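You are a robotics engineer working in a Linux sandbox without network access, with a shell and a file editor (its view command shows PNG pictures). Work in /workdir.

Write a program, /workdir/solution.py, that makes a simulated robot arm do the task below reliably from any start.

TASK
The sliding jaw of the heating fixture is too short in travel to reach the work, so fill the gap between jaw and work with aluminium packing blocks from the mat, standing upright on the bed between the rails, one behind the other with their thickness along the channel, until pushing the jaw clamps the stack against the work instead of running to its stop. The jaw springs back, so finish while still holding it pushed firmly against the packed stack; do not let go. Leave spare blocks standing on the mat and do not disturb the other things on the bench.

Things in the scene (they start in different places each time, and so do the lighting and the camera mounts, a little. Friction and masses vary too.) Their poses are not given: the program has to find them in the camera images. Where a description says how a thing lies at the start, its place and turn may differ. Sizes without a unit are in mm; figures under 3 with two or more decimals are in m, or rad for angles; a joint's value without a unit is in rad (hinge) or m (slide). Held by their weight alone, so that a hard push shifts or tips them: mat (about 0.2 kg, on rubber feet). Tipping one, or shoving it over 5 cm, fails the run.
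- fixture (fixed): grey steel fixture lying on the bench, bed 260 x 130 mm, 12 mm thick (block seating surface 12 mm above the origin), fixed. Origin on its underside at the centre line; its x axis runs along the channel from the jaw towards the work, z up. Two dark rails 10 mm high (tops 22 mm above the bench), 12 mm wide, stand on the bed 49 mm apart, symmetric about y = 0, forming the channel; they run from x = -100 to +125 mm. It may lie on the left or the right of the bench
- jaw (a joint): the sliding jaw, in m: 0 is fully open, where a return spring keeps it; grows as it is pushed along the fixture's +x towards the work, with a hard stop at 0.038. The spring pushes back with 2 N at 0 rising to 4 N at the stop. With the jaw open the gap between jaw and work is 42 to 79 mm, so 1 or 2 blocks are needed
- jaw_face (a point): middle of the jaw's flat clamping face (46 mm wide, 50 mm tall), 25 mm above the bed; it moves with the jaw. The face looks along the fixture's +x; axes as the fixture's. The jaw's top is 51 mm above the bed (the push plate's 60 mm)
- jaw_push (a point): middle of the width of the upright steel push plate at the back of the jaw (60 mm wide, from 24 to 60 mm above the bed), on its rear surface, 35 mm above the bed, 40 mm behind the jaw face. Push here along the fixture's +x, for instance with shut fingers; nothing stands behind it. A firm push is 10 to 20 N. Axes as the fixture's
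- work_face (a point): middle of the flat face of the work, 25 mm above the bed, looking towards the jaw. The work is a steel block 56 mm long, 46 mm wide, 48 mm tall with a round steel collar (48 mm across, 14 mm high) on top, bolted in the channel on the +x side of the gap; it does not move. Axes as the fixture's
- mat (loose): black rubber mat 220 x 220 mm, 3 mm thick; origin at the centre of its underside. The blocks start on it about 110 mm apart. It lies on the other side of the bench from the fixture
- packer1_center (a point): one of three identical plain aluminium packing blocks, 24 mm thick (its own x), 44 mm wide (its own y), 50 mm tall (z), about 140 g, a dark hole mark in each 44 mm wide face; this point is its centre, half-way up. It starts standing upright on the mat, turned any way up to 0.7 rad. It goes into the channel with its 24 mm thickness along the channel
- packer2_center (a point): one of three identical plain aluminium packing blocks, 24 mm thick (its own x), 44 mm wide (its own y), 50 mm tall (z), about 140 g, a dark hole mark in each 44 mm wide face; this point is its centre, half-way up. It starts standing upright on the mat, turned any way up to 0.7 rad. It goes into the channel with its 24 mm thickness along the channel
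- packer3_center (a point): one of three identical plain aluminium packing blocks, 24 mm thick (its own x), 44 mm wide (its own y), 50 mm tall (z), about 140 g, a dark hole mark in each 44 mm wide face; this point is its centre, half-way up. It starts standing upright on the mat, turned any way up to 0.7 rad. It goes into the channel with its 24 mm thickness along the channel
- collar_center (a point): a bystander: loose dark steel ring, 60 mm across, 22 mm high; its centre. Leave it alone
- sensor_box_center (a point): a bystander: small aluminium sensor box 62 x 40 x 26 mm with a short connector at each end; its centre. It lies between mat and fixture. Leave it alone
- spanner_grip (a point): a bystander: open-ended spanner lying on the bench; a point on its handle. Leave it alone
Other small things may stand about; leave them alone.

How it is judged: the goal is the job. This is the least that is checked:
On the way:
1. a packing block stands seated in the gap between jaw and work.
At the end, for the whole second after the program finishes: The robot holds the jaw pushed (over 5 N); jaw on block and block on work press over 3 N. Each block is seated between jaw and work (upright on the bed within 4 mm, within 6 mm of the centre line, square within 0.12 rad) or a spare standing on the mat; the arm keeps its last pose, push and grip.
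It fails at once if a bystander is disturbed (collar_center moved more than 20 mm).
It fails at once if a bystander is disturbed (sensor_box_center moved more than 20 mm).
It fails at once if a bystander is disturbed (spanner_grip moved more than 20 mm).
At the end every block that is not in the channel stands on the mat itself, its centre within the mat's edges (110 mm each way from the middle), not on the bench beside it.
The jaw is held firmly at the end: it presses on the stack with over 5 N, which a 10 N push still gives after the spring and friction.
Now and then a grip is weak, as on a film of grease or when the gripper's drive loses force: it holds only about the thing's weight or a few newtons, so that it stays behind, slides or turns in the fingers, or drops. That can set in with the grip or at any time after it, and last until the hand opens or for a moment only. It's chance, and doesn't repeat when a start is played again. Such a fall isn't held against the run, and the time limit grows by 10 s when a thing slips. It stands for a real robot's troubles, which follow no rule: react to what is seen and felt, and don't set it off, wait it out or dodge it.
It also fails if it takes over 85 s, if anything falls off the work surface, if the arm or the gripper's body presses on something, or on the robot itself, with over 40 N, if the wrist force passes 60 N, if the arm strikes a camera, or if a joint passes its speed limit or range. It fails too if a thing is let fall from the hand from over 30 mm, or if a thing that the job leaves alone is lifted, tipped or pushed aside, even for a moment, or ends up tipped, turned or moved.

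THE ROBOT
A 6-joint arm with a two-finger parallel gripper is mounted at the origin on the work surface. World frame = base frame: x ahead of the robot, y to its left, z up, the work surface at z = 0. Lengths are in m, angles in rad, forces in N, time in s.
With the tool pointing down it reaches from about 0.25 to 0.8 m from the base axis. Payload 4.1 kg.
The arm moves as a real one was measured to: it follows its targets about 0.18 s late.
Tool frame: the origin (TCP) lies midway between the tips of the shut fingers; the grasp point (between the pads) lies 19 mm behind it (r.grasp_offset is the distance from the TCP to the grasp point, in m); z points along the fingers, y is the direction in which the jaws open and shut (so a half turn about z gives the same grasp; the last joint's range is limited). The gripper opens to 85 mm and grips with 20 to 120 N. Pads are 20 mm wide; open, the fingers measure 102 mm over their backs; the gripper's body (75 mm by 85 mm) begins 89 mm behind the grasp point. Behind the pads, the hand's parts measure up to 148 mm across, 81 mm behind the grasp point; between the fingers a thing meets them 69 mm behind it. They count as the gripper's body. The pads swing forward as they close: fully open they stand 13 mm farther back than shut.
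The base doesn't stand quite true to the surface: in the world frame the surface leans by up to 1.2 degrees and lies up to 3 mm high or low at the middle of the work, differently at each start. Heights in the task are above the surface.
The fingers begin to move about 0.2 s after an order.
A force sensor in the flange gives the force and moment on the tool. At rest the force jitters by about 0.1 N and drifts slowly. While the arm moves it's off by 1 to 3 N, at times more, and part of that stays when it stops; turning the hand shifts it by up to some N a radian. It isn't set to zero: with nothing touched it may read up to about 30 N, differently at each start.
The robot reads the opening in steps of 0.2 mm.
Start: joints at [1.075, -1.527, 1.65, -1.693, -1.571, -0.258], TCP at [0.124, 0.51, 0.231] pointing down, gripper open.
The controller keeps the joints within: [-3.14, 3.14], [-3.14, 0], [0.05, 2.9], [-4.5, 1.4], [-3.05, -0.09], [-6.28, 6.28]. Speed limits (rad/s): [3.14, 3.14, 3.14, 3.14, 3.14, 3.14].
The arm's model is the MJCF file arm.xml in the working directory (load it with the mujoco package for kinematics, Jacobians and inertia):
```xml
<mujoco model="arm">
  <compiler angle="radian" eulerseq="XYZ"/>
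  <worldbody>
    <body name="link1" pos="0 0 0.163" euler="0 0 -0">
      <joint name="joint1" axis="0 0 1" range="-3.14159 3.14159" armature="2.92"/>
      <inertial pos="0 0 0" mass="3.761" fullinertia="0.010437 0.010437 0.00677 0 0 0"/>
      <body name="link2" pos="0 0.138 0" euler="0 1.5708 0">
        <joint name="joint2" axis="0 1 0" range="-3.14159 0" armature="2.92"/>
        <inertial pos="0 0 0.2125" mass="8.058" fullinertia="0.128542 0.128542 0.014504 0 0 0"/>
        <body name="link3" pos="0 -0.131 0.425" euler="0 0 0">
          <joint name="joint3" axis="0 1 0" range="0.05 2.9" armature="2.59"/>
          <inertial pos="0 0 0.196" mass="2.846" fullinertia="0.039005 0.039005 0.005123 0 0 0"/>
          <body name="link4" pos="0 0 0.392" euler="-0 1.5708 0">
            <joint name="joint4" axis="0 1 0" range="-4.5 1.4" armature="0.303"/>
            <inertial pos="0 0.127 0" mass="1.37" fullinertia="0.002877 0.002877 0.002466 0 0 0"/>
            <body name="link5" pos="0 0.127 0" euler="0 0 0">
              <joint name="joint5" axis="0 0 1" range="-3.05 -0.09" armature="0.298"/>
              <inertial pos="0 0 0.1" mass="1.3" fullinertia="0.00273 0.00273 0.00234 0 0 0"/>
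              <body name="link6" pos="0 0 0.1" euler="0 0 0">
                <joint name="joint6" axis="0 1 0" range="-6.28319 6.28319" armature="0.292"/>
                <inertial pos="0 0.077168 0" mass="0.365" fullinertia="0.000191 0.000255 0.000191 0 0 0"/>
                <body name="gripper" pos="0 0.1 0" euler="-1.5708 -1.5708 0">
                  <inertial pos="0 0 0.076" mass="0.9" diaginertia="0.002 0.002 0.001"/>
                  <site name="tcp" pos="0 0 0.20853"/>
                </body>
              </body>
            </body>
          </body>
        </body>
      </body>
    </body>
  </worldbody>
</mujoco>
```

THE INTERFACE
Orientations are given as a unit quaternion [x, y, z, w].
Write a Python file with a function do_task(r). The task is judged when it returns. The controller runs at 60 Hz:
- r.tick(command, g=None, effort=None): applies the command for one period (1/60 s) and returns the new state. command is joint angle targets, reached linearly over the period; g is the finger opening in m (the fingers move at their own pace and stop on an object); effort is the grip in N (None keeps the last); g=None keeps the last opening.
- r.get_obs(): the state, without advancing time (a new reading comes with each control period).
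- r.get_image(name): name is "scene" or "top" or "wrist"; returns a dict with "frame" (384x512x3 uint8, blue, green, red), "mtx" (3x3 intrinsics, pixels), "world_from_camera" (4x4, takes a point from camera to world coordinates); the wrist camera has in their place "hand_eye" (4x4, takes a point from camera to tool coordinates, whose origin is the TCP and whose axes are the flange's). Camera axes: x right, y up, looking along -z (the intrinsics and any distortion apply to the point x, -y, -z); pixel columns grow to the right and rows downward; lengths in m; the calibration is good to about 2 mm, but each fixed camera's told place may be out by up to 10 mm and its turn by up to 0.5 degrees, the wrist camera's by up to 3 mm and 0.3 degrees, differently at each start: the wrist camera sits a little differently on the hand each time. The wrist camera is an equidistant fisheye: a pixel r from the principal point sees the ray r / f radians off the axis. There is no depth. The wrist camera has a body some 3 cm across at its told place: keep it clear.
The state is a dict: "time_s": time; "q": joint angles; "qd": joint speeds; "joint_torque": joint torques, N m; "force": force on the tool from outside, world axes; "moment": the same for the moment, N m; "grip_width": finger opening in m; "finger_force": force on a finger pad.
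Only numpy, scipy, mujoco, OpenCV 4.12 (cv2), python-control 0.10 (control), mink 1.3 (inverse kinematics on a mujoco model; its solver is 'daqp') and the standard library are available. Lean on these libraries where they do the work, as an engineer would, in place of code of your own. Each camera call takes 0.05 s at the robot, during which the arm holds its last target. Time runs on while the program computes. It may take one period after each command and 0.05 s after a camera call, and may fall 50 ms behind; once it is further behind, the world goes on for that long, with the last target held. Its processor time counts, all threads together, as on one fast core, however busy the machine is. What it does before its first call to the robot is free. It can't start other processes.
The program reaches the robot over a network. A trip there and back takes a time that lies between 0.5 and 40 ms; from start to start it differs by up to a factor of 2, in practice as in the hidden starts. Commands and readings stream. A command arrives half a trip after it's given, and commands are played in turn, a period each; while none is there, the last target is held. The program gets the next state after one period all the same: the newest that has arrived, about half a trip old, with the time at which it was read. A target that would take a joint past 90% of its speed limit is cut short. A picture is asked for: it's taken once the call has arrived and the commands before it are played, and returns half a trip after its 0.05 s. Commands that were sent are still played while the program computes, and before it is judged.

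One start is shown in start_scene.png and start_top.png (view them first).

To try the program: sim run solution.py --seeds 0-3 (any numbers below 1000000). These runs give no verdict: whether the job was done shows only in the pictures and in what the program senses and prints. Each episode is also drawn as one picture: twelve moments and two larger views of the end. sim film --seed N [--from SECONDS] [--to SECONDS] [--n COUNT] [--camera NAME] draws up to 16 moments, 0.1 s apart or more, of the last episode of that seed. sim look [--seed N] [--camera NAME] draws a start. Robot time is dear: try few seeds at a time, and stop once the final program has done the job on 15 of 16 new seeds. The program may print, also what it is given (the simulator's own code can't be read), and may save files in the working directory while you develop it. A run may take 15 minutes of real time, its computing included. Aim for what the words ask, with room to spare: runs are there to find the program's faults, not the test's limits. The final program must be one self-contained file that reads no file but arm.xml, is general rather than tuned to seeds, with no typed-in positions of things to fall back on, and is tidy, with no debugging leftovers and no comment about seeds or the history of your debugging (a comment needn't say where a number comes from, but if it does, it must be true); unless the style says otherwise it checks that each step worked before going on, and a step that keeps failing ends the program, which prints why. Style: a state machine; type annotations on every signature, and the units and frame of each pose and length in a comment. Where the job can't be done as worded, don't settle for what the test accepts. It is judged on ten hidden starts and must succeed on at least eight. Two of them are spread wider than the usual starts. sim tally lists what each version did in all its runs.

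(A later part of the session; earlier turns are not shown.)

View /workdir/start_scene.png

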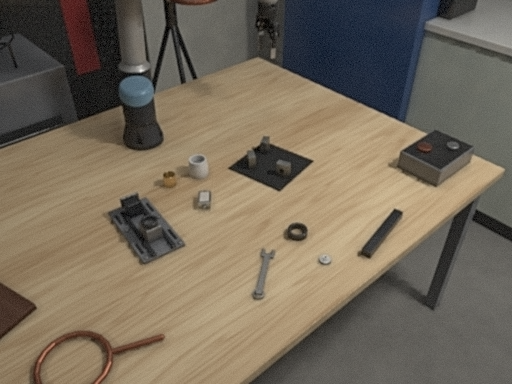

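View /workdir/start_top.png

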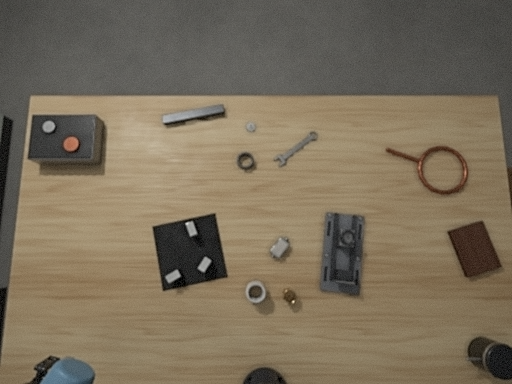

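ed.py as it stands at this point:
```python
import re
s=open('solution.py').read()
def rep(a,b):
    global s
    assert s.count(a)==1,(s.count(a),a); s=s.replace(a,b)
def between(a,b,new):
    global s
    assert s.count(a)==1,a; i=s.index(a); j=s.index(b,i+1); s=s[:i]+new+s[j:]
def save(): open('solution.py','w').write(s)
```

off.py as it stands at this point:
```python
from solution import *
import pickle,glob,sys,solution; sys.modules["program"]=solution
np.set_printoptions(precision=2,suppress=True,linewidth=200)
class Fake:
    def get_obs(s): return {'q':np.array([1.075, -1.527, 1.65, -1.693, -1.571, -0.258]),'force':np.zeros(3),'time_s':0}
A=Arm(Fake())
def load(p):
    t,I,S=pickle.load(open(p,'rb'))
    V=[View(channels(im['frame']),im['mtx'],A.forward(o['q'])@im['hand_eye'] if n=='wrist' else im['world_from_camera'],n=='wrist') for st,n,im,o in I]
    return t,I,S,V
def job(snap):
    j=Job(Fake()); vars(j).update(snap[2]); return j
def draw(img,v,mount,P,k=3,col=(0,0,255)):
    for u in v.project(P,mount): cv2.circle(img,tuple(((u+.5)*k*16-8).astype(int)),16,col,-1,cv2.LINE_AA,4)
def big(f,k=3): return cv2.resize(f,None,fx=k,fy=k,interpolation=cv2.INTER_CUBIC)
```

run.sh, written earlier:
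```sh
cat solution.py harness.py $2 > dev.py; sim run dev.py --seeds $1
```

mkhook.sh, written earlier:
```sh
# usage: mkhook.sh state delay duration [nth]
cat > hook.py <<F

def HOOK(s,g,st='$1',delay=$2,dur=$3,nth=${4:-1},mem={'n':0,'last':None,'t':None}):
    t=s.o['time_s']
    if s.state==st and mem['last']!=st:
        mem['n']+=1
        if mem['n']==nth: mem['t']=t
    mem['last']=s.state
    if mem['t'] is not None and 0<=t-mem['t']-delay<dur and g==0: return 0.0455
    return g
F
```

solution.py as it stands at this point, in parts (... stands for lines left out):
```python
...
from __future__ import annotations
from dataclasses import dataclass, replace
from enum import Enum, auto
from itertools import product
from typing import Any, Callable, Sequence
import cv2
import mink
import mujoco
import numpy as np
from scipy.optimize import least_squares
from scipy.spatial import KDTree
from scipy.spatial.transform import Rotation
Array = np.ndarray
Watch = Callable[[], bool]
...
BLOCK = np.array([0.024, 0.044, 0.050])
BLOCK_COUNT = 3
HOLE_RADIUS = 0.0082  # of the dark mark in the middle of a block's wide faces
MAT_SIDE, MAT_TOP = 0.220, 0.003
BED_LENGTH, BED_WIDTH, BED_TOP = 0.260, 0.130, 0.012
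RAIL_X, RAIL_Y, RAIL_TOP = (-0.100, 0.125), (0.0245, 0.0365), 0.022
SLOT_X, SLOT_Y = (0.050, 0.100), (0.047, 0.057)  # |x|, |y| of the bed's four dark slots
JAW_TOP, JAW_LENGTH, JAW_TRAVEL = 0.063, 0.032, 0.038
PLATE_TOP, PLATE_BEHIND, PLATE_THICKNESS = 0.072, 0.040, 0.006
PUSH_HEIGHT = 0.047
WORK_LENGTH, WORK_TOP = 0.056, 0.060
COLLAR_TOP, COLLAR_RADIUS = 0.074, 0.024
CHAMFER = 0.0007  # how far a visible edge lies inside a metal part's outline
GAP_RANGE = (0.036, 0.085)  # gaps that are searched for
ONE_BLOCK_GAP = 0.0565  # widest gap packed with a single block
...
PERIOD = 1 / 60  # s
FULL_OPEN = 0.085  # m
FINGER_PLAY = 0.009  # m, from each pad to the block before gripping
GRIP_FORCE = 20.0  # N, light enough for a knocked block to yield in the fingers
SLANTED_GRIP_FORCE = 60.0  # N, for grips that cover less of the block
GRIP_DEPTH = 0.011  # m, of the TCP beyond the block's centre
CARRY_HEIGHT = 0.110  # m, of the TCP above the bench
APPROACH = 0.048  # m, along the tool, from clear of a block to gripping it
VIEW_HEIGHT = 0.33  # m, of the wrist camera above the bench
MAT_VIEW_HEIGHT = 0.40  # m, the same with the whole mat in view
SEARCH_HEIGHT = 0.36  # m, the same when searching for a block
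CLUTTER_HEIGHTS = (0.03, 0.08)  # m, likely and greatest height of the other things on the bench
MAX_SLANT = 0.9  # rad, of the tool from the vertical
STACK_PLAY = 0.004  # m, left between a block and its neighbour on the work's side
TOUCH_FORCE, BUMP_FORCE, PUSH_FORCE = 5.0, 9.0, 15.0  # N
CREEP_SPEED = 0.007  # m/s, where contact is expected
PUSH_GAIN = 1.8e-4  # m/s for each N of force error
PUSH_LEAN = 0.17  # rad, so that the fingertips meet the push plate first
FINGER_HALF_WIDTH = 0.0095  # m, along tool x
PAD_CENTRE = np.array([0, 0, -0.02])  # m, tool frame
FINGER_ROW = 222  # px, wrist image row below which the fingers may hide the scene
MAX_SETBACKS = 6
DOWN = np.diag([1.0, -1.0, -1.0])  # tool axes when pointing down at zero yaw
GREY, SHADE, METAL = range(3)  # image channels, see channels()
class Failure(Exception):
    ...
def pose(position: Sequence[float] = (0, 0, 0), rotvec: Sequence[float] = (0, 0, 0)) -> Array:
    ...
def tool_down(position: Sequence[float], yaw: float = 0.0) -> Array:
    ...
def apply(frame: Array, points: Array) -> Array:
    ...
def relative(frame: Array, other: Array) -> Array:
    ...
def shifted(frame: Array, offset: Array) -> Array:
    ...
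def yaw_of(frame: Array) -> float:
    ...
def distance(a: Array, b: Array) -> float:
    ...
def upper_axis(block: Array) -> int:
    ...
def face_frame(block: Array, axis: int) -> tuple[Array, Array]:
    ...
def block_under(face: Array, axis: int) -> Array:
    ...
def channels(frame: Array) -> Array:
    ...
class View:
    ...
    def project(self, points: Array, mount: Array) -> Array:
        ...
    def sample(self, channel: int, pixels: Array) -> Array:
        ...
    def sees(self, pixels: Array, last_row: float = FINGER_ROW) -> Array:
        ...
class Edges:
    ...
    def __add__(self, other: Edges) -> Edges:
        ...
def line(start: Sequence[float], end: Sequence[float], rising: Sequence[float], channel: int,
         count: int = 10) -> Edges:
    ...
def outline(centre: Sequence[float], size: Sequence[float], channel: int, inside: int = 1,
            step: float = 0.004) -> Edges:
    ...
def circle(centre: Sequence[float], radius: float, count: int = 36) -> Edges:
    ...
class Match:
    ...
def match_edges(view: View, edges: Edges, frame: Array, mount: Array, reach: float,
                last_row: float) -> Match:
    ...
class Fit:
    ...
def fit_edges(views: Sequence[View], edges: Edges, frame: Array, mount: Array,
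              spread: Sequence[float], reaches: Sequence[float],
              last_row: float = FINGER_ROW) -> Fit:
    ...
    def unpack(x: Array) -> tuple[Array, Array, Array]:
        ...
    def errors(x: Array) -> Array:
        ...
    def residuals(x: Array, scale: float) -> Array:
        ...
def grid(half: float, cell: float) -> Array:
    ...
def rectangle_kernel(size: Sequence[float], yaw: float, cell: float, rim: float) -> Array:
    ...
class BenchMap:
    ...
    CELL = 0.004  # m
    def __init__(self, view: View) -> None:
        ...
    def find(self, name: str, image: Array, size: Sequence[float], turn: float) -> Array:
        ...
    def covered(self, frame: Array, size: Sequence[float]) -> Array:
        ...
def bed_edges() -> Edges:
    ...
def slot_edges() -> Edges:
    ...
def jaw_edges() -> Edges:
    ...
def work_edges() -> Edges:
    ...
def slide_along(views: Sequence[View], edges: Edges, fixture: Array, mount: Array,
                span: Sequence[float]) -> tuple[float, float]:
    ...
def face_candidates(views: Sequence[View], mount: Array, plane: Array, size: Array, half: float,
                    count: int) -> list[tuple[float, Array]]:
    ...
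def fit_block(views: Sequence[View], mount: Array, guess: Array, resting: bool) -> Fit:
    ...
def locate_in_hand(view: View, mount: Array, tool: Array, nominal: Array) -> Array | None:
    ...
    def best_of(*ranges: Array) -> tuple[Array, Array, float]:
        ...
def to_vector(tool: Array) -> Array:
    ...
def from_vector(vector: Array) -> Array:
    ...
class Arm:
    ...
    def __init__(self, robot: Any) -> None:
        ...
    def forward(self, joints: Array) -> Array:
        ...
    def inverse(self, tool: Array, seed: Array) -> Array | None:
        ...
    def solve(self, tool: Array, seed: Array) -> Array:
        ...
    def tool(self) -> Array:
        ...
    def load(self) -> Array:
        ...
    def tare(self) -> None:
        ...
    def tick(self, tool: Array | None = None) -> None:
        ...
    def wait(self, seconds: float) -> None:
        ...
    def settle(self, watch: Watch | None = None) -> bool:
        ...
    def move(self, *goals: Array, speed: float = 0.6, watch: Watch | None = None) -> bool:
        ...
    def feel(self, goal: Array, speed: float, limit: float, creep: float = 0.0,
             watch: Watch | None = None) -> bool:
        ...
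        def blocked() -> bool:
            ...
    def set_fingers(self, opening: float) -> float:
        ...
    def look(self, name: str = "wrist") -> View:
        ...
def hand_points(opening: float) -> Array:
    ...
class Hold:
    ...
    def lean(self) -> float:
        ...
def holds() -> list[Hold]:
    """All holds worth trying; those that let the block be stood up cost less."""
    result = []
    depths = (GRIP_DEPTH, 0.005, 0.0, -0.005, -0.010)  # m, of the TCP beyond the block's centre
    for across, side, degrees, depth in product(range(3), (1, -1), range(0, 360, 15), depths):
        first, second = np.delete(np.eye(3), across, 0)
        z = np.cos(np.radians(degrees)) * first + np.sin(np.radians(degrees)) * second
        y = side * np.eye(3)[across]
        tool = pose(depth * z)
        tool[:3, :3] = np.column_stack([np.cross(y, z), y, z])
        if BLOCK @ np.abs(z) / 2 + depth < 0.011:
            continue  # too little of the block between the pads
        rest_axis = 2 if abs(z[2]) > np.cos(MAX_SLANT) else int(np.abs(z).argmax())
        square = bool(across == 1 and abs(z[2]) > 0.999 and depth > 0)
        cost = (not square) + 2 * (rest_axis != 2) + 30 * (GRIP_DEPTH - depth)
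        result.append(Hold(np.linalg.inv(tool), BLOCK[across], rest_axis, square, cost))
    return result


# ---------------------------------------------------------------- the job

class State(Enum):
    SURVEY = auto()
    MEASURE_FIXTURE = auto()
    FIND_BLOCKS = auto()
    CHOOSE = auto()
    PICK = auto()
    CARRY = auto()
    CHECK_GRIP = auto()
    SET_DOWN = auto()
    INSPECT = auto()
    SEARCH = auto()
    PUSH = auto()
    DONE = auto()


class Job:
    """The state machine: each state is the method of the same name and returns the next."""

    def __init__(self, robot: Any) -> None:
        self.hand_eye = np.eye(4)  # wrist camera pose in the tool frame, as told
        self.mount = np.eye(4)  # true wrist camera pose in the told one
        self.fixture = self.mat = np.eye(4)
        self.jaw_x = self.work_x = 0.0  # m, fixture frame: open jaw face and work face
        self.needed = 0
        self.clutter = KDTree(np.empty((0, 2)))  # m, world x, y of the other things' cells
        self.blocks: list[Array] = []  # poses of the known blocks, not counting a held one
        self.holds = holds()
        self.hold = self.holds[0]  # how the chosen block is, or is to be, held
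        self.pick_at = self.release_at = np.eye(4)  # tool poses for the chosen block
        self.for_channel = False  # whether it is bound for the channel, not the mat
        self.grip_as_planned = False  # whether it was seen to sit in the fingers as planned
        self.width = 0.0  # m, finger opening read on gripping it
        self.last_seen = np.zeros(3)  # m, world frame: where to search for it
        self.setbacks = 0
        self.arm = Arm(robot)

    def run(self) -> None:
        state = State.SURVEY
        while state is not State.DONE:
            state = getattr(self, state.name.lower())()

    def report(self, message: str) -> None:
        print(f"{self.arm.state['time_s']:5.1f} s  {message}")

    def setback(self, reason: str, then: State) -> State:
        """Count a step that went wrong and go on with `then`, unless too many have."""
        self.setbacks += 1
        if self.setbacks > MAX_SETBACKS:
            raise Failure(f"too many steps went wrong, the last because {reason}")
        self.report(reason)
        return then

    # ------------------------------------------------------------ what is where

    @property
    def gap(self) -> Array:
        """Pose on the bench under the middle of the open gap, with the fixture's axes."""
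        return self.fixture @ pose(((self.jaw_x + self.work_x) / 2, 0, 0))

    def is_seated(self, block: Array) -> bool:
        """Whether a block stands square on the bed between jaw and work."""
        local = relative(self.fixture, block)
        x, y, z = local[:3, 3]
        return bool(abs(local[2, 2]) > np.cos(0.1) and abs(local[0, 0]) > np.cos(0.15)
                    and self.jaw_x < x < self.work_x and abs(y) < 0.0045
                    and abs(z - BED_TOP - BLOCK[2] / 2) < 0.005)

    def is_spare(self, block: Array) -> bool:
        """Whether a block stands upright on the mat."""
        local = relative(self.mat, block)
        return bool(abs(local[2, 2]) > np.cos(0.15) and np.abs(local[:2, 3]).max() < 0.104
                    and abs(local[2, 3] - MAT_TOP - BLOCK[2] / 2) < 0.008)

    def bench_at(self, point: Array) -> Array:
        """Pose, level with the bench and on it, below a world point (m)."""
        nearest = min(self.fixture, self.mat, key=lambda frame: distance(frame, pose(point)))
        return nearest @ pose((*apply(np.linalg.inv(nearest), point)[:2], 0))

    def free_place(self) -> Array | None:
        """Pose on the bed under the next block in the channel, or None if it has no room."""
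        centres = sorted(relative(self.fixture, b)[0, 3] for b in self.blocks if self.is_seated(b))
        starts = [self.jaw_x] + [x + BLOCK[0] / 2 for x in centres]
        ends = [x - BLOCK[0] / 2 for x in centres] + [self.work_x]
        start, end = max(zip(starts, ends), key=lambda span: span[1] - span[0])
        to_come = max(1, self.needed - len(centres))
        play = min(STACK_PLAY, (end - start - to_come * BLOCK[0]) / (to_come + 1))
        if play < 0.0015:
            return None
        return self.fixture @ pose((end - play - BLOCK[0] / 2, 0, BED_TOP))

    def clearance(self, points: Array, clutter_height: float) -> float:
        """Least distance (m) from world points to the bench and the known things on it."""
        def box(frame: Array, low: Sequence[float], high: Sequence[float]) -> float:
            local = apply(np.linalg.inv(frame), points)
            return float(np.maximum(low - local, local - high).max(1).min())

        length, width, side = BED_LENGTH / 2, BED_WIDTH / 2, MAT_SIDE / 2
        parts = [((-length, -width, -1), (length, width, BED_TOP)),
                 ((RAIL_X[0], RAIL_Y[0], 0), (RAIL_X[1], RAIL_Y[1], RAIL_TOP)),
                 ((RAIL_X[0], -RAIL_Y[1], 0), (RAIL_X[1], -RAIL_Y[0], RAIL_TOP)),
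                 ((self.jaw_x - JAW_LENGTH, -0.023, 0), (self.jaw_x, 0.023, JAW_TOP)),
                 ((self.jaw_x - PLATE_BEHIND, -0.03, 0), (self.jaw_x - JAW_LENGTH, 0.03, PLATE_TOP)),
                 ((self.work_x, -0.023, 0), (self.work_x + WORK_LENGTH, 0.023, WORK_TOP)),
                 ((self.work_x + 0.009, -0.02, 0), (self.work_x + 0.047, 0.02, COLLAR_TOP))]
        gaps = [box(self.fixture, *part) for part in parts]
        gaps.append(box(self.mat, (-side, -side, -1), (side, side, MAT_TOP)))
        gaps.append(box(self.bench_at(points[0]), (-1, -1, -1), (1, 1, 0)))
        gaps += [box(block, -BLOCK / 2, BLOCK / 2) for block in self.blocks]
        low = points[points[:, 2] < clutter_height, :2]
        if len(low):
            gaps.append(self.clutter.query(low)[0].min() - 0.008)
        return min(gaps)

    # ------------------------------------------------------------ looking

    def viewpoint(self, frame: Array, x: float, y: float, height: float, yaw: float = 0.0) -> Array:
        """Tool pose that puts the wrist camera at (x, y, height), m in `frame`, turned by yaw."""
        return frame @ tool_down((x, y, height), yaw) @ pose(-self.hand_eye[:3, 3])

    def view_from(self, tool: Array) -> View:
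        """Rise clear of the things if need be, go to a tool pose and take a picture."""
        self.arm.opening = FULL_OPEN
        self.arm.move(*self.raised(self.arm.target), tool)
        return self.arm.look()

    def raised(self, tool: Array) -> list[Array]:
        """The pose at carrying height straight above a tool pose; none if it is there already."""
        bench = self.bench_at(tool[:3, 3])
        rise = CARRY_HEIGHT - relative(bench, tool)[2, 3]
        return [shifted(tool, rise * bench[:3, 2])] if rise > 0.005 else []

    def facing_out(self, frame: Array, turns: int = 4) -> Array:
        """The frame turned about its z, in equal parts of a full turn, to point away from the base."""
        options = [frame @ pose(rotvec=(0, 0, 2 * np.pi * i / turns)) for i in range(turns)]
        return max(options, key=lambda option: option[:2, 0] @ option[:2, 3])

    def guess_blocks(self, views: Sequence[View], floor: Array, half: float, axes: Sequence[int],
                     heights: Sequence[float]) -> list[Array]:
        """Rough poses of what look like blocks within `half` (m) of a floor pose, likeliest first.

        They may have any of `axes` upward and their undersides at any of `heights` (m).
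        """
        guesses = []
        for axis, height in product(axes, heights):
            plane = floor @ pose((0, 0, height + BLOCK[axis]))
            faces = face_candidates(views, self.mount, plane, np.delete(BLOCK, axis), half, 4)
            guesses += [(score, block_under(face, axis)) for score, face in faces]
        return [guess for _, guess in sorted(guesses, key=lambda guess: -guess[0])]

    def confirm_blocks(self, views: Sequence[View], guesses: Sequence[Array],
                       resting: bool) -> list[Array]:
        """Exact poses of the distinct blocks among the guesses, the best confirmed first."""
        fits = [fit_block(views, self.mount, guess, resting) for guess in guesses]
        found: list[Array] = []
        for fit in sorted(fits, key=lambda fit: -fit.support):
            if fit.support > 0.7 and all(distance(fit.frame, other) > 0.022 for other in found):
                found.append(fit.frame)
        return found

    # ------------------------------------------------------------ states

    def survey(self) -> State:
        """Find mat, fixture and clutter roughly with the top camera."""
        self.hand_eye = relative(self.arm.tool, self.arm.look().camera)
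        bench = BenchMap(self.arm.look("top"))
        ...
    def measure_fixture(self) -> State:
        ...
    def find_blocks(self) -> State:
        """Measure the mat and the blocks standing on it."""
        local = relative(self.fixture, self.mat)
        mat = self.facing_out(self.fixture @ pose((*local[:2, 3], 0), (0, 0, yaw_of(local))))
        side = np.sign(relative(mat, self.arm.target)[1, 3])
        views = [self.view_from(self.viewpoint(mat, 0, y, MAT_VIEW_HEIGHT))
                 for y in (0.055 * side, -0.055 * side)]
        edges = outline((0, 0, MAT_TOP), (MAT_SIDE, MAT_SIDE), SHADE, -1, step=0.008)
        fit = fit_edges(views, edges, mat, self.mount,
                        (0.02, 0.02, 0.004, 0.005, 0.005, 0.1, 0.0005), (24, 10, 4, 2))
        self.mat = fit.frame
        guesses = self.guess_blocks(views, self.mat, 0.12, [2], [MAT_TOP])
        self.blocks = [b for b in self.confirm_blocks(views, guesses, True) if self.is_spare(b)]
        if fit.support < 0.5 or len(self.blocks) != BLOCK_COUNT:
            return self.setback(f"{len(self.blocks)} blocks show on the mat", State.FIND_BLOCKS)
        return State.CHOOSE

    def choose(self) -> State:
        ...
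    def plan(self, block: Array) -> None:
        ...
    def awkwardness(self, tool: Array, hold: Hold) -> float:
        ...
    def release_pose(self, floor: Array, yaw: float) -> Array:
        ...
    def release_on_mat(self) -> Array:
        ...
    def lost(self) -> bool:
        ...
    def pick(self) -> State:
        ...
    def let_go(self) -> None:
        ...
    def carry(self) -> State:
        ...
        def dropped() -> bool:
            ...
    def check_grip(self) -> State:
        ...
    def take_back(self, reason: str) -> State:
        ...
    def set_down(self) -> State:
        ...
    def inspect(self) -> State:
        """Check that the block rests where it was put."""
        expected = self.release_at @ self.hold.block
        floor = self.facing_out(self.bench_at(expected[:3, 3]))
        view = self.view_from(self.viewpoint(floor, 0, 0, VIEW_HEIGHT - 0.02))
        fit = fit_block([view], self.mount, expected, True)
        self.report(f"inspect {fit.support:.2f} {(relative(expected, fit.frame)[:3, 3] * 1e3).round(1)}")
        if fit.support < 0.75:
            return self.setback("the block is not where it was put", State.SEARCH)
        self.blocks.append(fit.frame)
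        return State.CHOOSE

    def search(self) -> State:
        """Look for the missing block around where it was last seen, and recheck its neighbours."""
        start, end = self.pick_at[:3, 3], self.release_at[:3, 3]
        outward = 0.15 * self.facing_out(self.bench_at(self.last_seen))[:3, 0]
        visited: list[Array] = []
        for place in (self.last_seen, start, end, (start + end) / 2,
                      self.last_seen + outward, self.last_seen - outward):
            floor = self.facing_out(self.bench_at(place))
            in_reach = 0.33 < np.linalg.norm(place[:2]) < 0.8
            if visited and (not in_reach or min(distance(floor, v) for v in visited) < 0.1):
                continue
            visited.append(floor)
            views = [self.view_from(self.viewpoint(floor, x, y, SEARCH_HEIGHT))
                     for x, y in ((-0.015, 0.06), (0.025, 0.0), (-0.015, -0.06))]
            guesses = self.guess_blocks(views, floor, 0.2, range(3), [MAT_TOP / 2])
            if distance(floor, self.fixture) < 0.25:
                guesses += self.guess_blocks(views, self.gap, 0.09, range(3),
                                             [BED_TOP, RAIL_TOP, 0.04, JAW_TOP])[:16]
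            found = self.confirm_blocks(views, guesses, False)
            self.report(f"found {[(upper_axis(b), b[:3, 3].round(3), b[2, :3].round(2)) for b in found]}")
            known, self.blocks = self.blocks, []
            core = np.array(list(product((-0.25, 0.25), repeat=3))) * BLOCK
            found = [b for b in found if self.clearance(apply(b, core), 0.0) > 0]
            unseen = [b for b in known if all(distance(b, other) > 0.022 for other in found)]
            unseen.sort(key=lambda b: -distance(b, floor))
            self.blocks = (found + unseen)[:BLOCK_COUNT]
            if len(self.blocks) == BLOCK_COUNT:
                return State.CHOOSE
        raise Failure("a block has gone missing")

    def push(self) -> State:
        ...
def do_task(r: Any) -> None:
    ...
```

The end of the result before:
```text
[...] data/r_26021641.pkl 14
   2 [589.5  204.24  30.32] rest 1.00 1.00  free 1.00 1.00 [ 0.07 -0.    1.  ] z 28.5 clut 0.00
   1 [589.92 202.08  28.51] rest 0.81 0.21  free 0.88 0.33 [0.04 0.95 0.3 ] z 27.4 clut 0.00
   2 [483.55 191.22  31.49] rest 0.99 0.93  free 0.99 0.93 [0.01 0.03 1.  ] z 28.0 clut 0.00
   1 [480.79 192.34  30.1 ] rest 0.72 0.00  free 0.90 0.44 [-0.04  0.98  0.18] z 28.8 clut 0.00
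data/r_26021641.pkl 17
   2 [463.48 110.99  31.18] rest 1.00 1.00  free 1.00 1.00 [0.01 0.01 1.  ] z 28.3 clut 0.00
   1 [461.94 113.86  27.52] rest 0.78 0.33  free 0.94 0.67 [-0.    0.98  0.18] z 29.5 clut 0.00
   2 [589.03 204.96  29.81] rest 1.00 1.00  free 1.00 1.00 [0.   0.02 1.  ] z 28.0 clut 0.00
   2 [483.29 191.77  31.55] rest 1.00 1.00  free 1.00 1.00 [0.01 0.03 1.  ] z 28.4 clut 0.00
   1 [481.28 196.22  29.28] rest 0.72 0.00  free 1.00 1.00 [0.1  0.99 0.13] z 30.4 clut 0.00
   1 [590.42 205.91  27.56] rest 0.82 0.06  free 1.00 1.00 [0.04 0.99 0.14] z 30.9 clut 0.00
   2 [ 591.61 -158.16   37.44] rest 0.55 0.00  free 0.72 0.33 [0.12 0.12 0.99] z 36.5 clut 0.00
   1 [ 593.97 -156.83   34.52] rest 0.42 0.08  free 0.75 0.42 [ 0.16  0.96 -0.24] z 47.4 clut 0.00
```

```bash
cd /workdir; cat > p6.py <<'E'
from ed import *
between("    def confirm_blocks","    # ------------------------------------------------------------ states",'''    def add_blocks(self, views: Sequence[View], guesses: Sequence[Array], may_lean: bool) -> None:
        """Add the guesses that the views confirm as further blocks, the best confirmed first."""
        rated = []
        for guess in guesses:
            fit = fit_block(views, self.mount, guess, resting=True)
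            if fit.support > 0.8 and fit.weakest > 0.2:
                rated.append((fit.support + 0.12, fit.frame))  # resting flat is the likelier
            if may_lean and 0.35 < fit.support < 0.95:
                fit = fit_block(views, self.mount, guess, resting=False)
                if fit.support > 0.85 and fit.weakest > 0.55:
                    rated.append((fit.support, fit.frame))
        core = np.array(list(product((-0.3, 0, 0.3), repeat=3))) * BLOCK
        for _, block in sorted(rated, key=lambda entry: -entry[0]):
            points = apply(block, core)
            on_clutter = np.mean(self.clutter.query(points[:, :2])[0] < 0.005) > 0.6
            if len(self.blocks) < BLOCK_COUNT and not on_clutter and self.clearance(points, -1) > 0:
                self.blocks.append(block)

    def recheck_blocks(self, views: Sequence[View]) -> None:
        """Forget the known blocks that should show in the views but are no longer in place."""
        kept = []
        for block in self.blocks:
            face, size = face_frame(block, upper_axis(block))
            corners = apply(face, np.array(list(product((-0.5, 0.5), (-0.5, 0.5), [0]))) * (*size, 0))
            showing = [view for view in views if view.sees(view.project(corners, self.mount)).all()]
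            if len(showing) < 2 or distance(block, pose(views[0].camera[:3, 3])) > 0.42:
                kept.append(block)
            elif (fit := fit_block(showing, self.mount, block, resting=True)).support > 0.7:
                kept.append(fit.frame)
        self.blocks = kept

''')
between("        guesses = self.guess_blocks(views, self.mat,","        if fit.support < 0.5",'''        self.blocks = []
        self.add_blocks(views, self.guess_blocks(views, self.mat, 0.12, [2], [MAT_TOP]), False)
''')
between("            found = self.confirm_blocks","            if len(self.blocks) == BLOCK_COUNT",'''            self.recheck_blocks(views)
            self.add_blocks(views, guesses, True)
            self.report(f"found {[(upper_axis(b), b[:3, 3].round(3), b[2, :3].round(2)) for b in self.blocks]}")
''')
between("        fit = fit_block([view], self.mount, expected","    def search",'''        height = relative(floor, expected)[2, 3] - BLOCK[self.hold.rest_axis] / 2
        guesses = self.guess_blocks([view], floor, 0.02, [self.hold.rest_axis], [height])
        known = len(self.blocks)
        self.add_blocks([view], [expected] + guesses[:1], False)
        if len(self.blocks) == known or self.for_channel and not self.is_seated(self.blocks[-1]):
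            del self.blocks[known:]
            return self.setback("the block is not where it was put", State.SEARCH)
        self.report(f"inspect {(relative(expected, self.blocks[-1])[:3, 3] * 1e3).round(1)}")
        return State.CHOOSE

''')
save()
E
python p6.py; cat > t6.py <<'E'
from off import *
import time
for p in sys.argv[1:]:
    t,I,S,V=load(p)
    for k,sn in enumerate(S):
        if sn[0]=='SEARCH':
            j=job(sn); views=V[sn[1]:sn[1]+3]; floor=j.facing_out(j.bench_at(j.last_seen)); t0=time.time()
            G=j.guess_blocks(views, floor, 0.2, range(3), [MAT_TOP / 2])
            if distance(floor, j.fixture) < 0.25: G+=j.guess_blocks(views, j.gap, 0.09, range(3),[BED_TOP, RAIL_TOP, 0.04, JAW_TOP])[:16]
            n=len(j.blocks); j.recheck_blocks(views); m=len(j.blocks); j.add_blocks(views,G,True)
            print(p,k,n,m,[(upper_axis(b), b[:3, 3]*1e3, b[2, :3]) for b in j.blocks[m:]],round(time.time()-t0,1))
E
OMP_NUM_THREADS=1 python t6.py data/r_25912844.pkl data/r_25924333.pkl data/r_26024019.pkl data/r_26021641.pkl
sh mkhook.sh CARRY 0.15 0.3; sh run.sh 11 hook.py;  sh mkhook.sh CARRY 0.7 0.25; sh run.sh 12 hook.py; sh mkhook.sh CARRY 1.3 0.25 ; sh run.sh 13 hook.py;  sh mkhook.sh SET_DOWN 0.0 0.3; sh run.sh 14 hook.py;  sh mkhook.sh CARRY 1.6 0.08; sh run.sh 15 hook.py
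```

```text
data/r_25912844.pkl 6 2 2 [(0, array([408.63, -19.73,  13.54]), array([ 1.  , -0.02,  0.01]))] 1.0
data/r_25912844.pkl 12 2 1 [(2, array([ 628.25, -138.21,   27.27]), array([-0.01,  0.01,  1.  ])), (0, array([ 583.35, -104.58,   14.51]), array([1.  , 0.01, 0.01]))] 0.4
data/r_25924333.pkl 6 2 2 [(1, array([ 443.04, -119.26,   24.81]), array([-0.01,  1.  ,  0.  ]))] 1.1
data/r_25924333.pkl 12 2 2 [(2, array([553.91, 186.65,  28.06]), array([-0.01,  0.01,  1.  ]))] 0.4
data/r_26024019.pkl 6 2 2 [(1, array([495.26, 208.82,  22.44]), array([0.01, 1.  , 0.02]))] 1.0
data/r_26024019.pkl 9 2 2 [(1, array([496.56, 208.9 ,  22.35]), array([0.01, 1.  , 0.01]))] 1.2
data/r_26024019.pkl 15 2 2 [(2, array([ 452.31, -266.6 ,   30.78]), array([ 0.01, -0.01,  1.  ]))] 0.4
data/r_26021641.pkl 8 2 2 [(1, array([687.2 , -86.42,  22.7 ]), array([-0.07,  0.96,  0.27]))] 1.1
data/r_26021641.pkl 14 2 2 [(2, array([589.5 , 204.24,  30.32]), array([-0.01,  0.01,  1.  ]))] 0.4
data/r_26021641.pkl 17 2 2 [(2, array([463.48, 110.99,  31.18]), array([-0.01,  0.01,  1.  ]))] 0.9
seed 11: ran (76.31 s, 1.27 s of it while the program computed)
  peaks (forces smoothed over 0.04 s; joint_speed as a share of its limit): {'wrist_N': 14.77, 'joint_speed': 0.62}
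  printed:
      6.9 s  the gap is 65.5 mm: 2 block(s) needed
     14.9 s  the block slipped from the fingers
     18.2 s  found [(2, array([0.491, 0.341, 0.022]), array([-0.  , -0.01,  1.  ])), (2, array([0.564, 0.423, 0.021]), array([ 0.  , -0.01,  1.  ])), (0, array([0.358, 0.271, 0.008]), array([ 1.  ,  0.01, -0.01]))]
     24.0 s  the block slipped from the fingers
     27.4 s  found [(2, array([0.491, 0.341, 0.022]), array([-0.  , -0.01,  1.  ])), (2, array([0.564, 0.423, 0.021]), array([ 0.  , -0.01,  1.  ])), (0, array([0.363, 0.282, 0.007]), array([ 1.  ,  0.02, -0.  ]))]
     39.2 s  touch 0.7 load [-0.8 -0.2  3.2]
     42.7 s  inspect [0.9 0.5 0.2]
     48.8 s  grip [ 0.2 -0.   0.5] -0.02
     51.7 s  touch -1.1 load [-0.5 -0.8  2.2]
     54.4 s  inspect [ 0.3 -0.5  0.1]
     62.0 s  grip [-1.  -0.  -2.3] -0.04
     65.0 s  touch -1.9 load [-0.5 -0.4  1.9]
     67.7 s  inspect [ 0.1 -0.3 -0. ]
     74.9 s  holding the jaw on the stack with 14.2 N after 18.2 mm of travel (17.5 mm expected)
    SURVEY@0.0 MEASURE_FIXTURE@0.1 FIND_BLOCKS@6.9 CHOOSE@10.2 PICK@10.2 CARRY@13.4 SEARCH@14.9 CHOOSE@18.2 PICK@18.2 CARRY@23.0 SEARCH@24.0 CHOOSE@27.4 PICK@27.4 CARRY@32.3 SET_DOWN@35.1 INSPECT@40.7 CHOOSE@42.7 PICK@42.7 CARRY@45.8 CHECK_GRIP@48.7 SET_DOWN@48.8 INSPECT@53.1 CHOOSE@54.4 PICK@54.4 CARRY@58.8 CHECK_GRIP@61.9 SET_DOWN@62.0 INSPECT@66.4 CHOOSE@67.7 PUSH@67.7
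    data/r_26248975.pkl
seed 11 drawn, picture: /workdir/pics/film_17_11.png
1 run
seed 12: ran (65.15 s, 1.48 s of it while the program computed)
  peaks (forces smoothed over 0.04 s; joint_speed as a share of its limit): {'wrist_N': 14.44, 'joint_speed': 0.63}
  printed:
      5.6 s  the gap is 74.5 mm: 2 block(s) needed
     14.6 s  the block slipped from the fingers
     17.9 s  found [(2, array([ 0.647, -0.163,  0.033]), array([ 0.  , -0.02,  1.  ])), (2, array([ 0.523, -0.153,  0.031]), array([ 0.01, -0.01,  1.  ])), (0, array([ 0.558, -0.037,  0.018]), array([1.  , 0.02, 0.01]))]
     29.7 s  touch -0.9 load [-1.1  0.6  3.9]
     33.2 s  inspect [1.4 0.5 0.2]
     38.8 s  grip [-0.1  0.   0. ] 0.01
     41.6 s  touch -1.1 load [0.4 0.8 2.4]
     44.3 s  inspect [-0.3  0.7  0.3]
     50.7 s  grip [ 0.5 -0.   0.7] -0.01
     53.5 s  touch -0.8 load [0.5 0.3 2.5]
     56.2 s  inspect [ 0.4 -0.7  0.3]
     63.8 s  holding the jaw on the stack with 13.8 N after 26.9 mm of travel (26.5 mm expected)
    SURVEY@0.0 MEASURE_FIXTURE@0.1 FIND_BLOCKS@5.6 CHOOSE@9.4 PICK@9.4 CARRY@12.6 SEARCH@14.6 CHOOSE@17.9 PICK@17.9 CARRY@23.3 SET_DOWN@25.4 INSPECT@31.2 CHOOSE@33.2 PICK@33.2 CARRY@36.2 CHECK_GRIP@38.7 SET_DOWN@38.8 INSPECT@43.0 CHOOSE@44.3 PICK@44.3 CARRY@48.2 CHECK_GRIP@50.7 SET_DOWN@50.7 INSPECT@54.9 CHOOSE@56.2 PUSH@56.2
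    data/r_26322144.pkl
seed 12 drawn, picture: /workdir/pics/film_18_12.png
1 run
seed 13: ran (68.55 s, 1.55 s of it while the program computed)
  peaks (forces smoothed over 0.04 s; joint_speed as a share of its limit): {'wrist_N': 28.07, 'joint_speed': 0.64}
  printed:
      5.4 s  the gap is 79.5 mm: 2 block(s) needed
     14.8 s  the block slipped from the fingers
     18.0 s  found [(2, array([ 0.529, -0.208,  0.029]), array([-0.01,  0.  ,  1.  ])), (2, array([ 0.413, -0.217,  0.031]), array([-0.01, -0.  ,  1.  ])), (0, array([0.447, 0.155, 0.017]), array([ 1.  , -0.01, -0.  ]))]
     29.2 s  touch 5.2 load [-1.3  0.3  4.6]
     30.5 s  touch 5.2 load [-1.6  1.   4.8]
     34.9 s  inspect [-3.7 -0.8 -0. ]
     41.9 s  grip [-0.1 -0.   0.7] 0.01
     44.7 s  touch -0.6 load [0.1 0.  2.3]
     47.4 s  inspect [-0.  -0.2  0.2]
     54.1 s  grip [-0.1 -0.  -0.7] 0.01
     56.8 s  touch -0.4 load [-0.4 -0.1  2. ]
     59.5 s  inspect [ 0.3 -0.5  0.1]
     67.2 s  holding the jaw on the stack with 14.3 N after 31.7 mm of travel (31.5 mm expected)
    SURVEY@0.0 MEASURE_FIXTURE@0.1 FIND_BLOCKS@5.4 CHOOSE@9.2 PICK@9.2 CARRY@12.5 SEARCH@14.8 CHOOSE@18.0 PICK@18.0 CARRY@23.4 SET_DOWN@25.6 INSPECT@32.1 CHOOSE@34.9 PICK@34.9 CARRY@38.7 CHECK_GRIP@41.8 SET_DOWN@41.9 INSPECT@46.1 CHOOSE@47.4 PICK@47.4 CARRY@51.4 CHECK_GRIP@54.0 SET_DOWN@54.1 INSPECT@58.3 CHOOSE@59.5 PUSH@59.5
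    data/r_26394234.pkl
seed 13 drawn, picture: /workdir/pics/film_19_13.png
1 run
seed 14: ran (58.61 s, 2.03 s of it while the program computed)
  peaks (forces smoothed over 0.04 s; joint_speed as a share of its limit): {'wrist_N': 15.4, 'joint_speed': 0.59}
  printed:
      5.8 s  the gap is 63.5 mm: 2 block(s) needed
     13.1 s  the block slipped from the fingers
     16.8 s  found [(2, array([ 0.658, -0.227,  0.031]), array([0.01, 0.01, 1.  ])), (2, array([ 0.52 , -0.202,  0.03 ]), array([0.01, 0.  , 1.  ])), (2, array([ 0.565, -0.255,  0.03 ]), array([ 0.01, -0.01,  1.  ]))]
     22.9 s  grip [-0.3 -0.  -0.7] 0.00
     23.8 s  the block slipped from the fingers
     27.0 s  found [(2, array([ 0.658, -0.227,  0.031]), array([0.01, 0.01, 1.  ])), (2, array([ 0.52 , -0.202,  0.03 ]), array([0.01, 0.  , 1.  ])), (2, array([0.582, 0.215, 0.036]), array([ 0.01, -0.01,  1.  ]))]
     33.4 s  grip [ 0.7 -0.   1.7] 0.00
     36.1 s  touch -0.3 load [-0.   0.4  3.1]
     38.8 s  inspect [-0.3 -0.4  0.1]
     44.9 s  grip [ 0.5 -0.   2.3] -0.01
     47.7 s  touch -0.8 load [ 1.1 -0.2  2.9]
     50.4 s  inspect [-0.3 -0.3  0.1]
     57.2 s  holding the jaw on the stack with 13.8 N after 15.9 mm of travel (15.5 mm expected)
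    SURVEY@0.0 MEASURE_FIXTURE@0.1 FIND_BLOCKS@5.8 CHOOSE@8.6 PICK@8.6 CARRY@12.1 SEARCH@13.1 CHOOSE@16.8 PICK@16.8 CARRY@20.4 CHECK_GRIP@22.8 SET_DOWN@22.9 SEARCH@23.8 CHOOSE@27.0 PICK@27.0 CARRY@32.1 CHECK_GRIP@33.4 SET_DOWN@33.4 INSPECT@37.6 CHOOSE@38.8 PICK@38.8 CARRY@42.5 CHECK_GRIP@44.8 SET_DOWN@44.9 INSPECT@49.1 CHOOSE@50.4 PUSH@50.4
    data/r_26467505.pkl
seed 14 drawn, picture: /workdir/pics/film_20_14.png
1 run
seed 15: stopped at 24.44 s: the force at the wrist passed 60 N (24.44 s, 1.29 s of it while the program computed)
  peaks (forces smoothed over 0.04 s; joint_speed as a share of its limit): {'wrist_N': 67.49, 'joint_speed': 0.61}
  printed:
      6.7 s  the gap is 78.3 mm: 2 block(s) needed
     15.1 s  the block slipped from the fingers
     18.2 s  found [(2, array([0.358, 0.23 , 0.03 ]), array([0.01, 0.01, 1.  ])), (2, array([0.339, 0.343, 0.031]), array([0.01, 0.01, 1.  ])), (0, array([ 0.623, -0.144,  0.024]), array([ 1.  , -0.02, -0.01]))]
seed 15 drawn, picture: /workdir/pics/film_21_15.png
1 run
```

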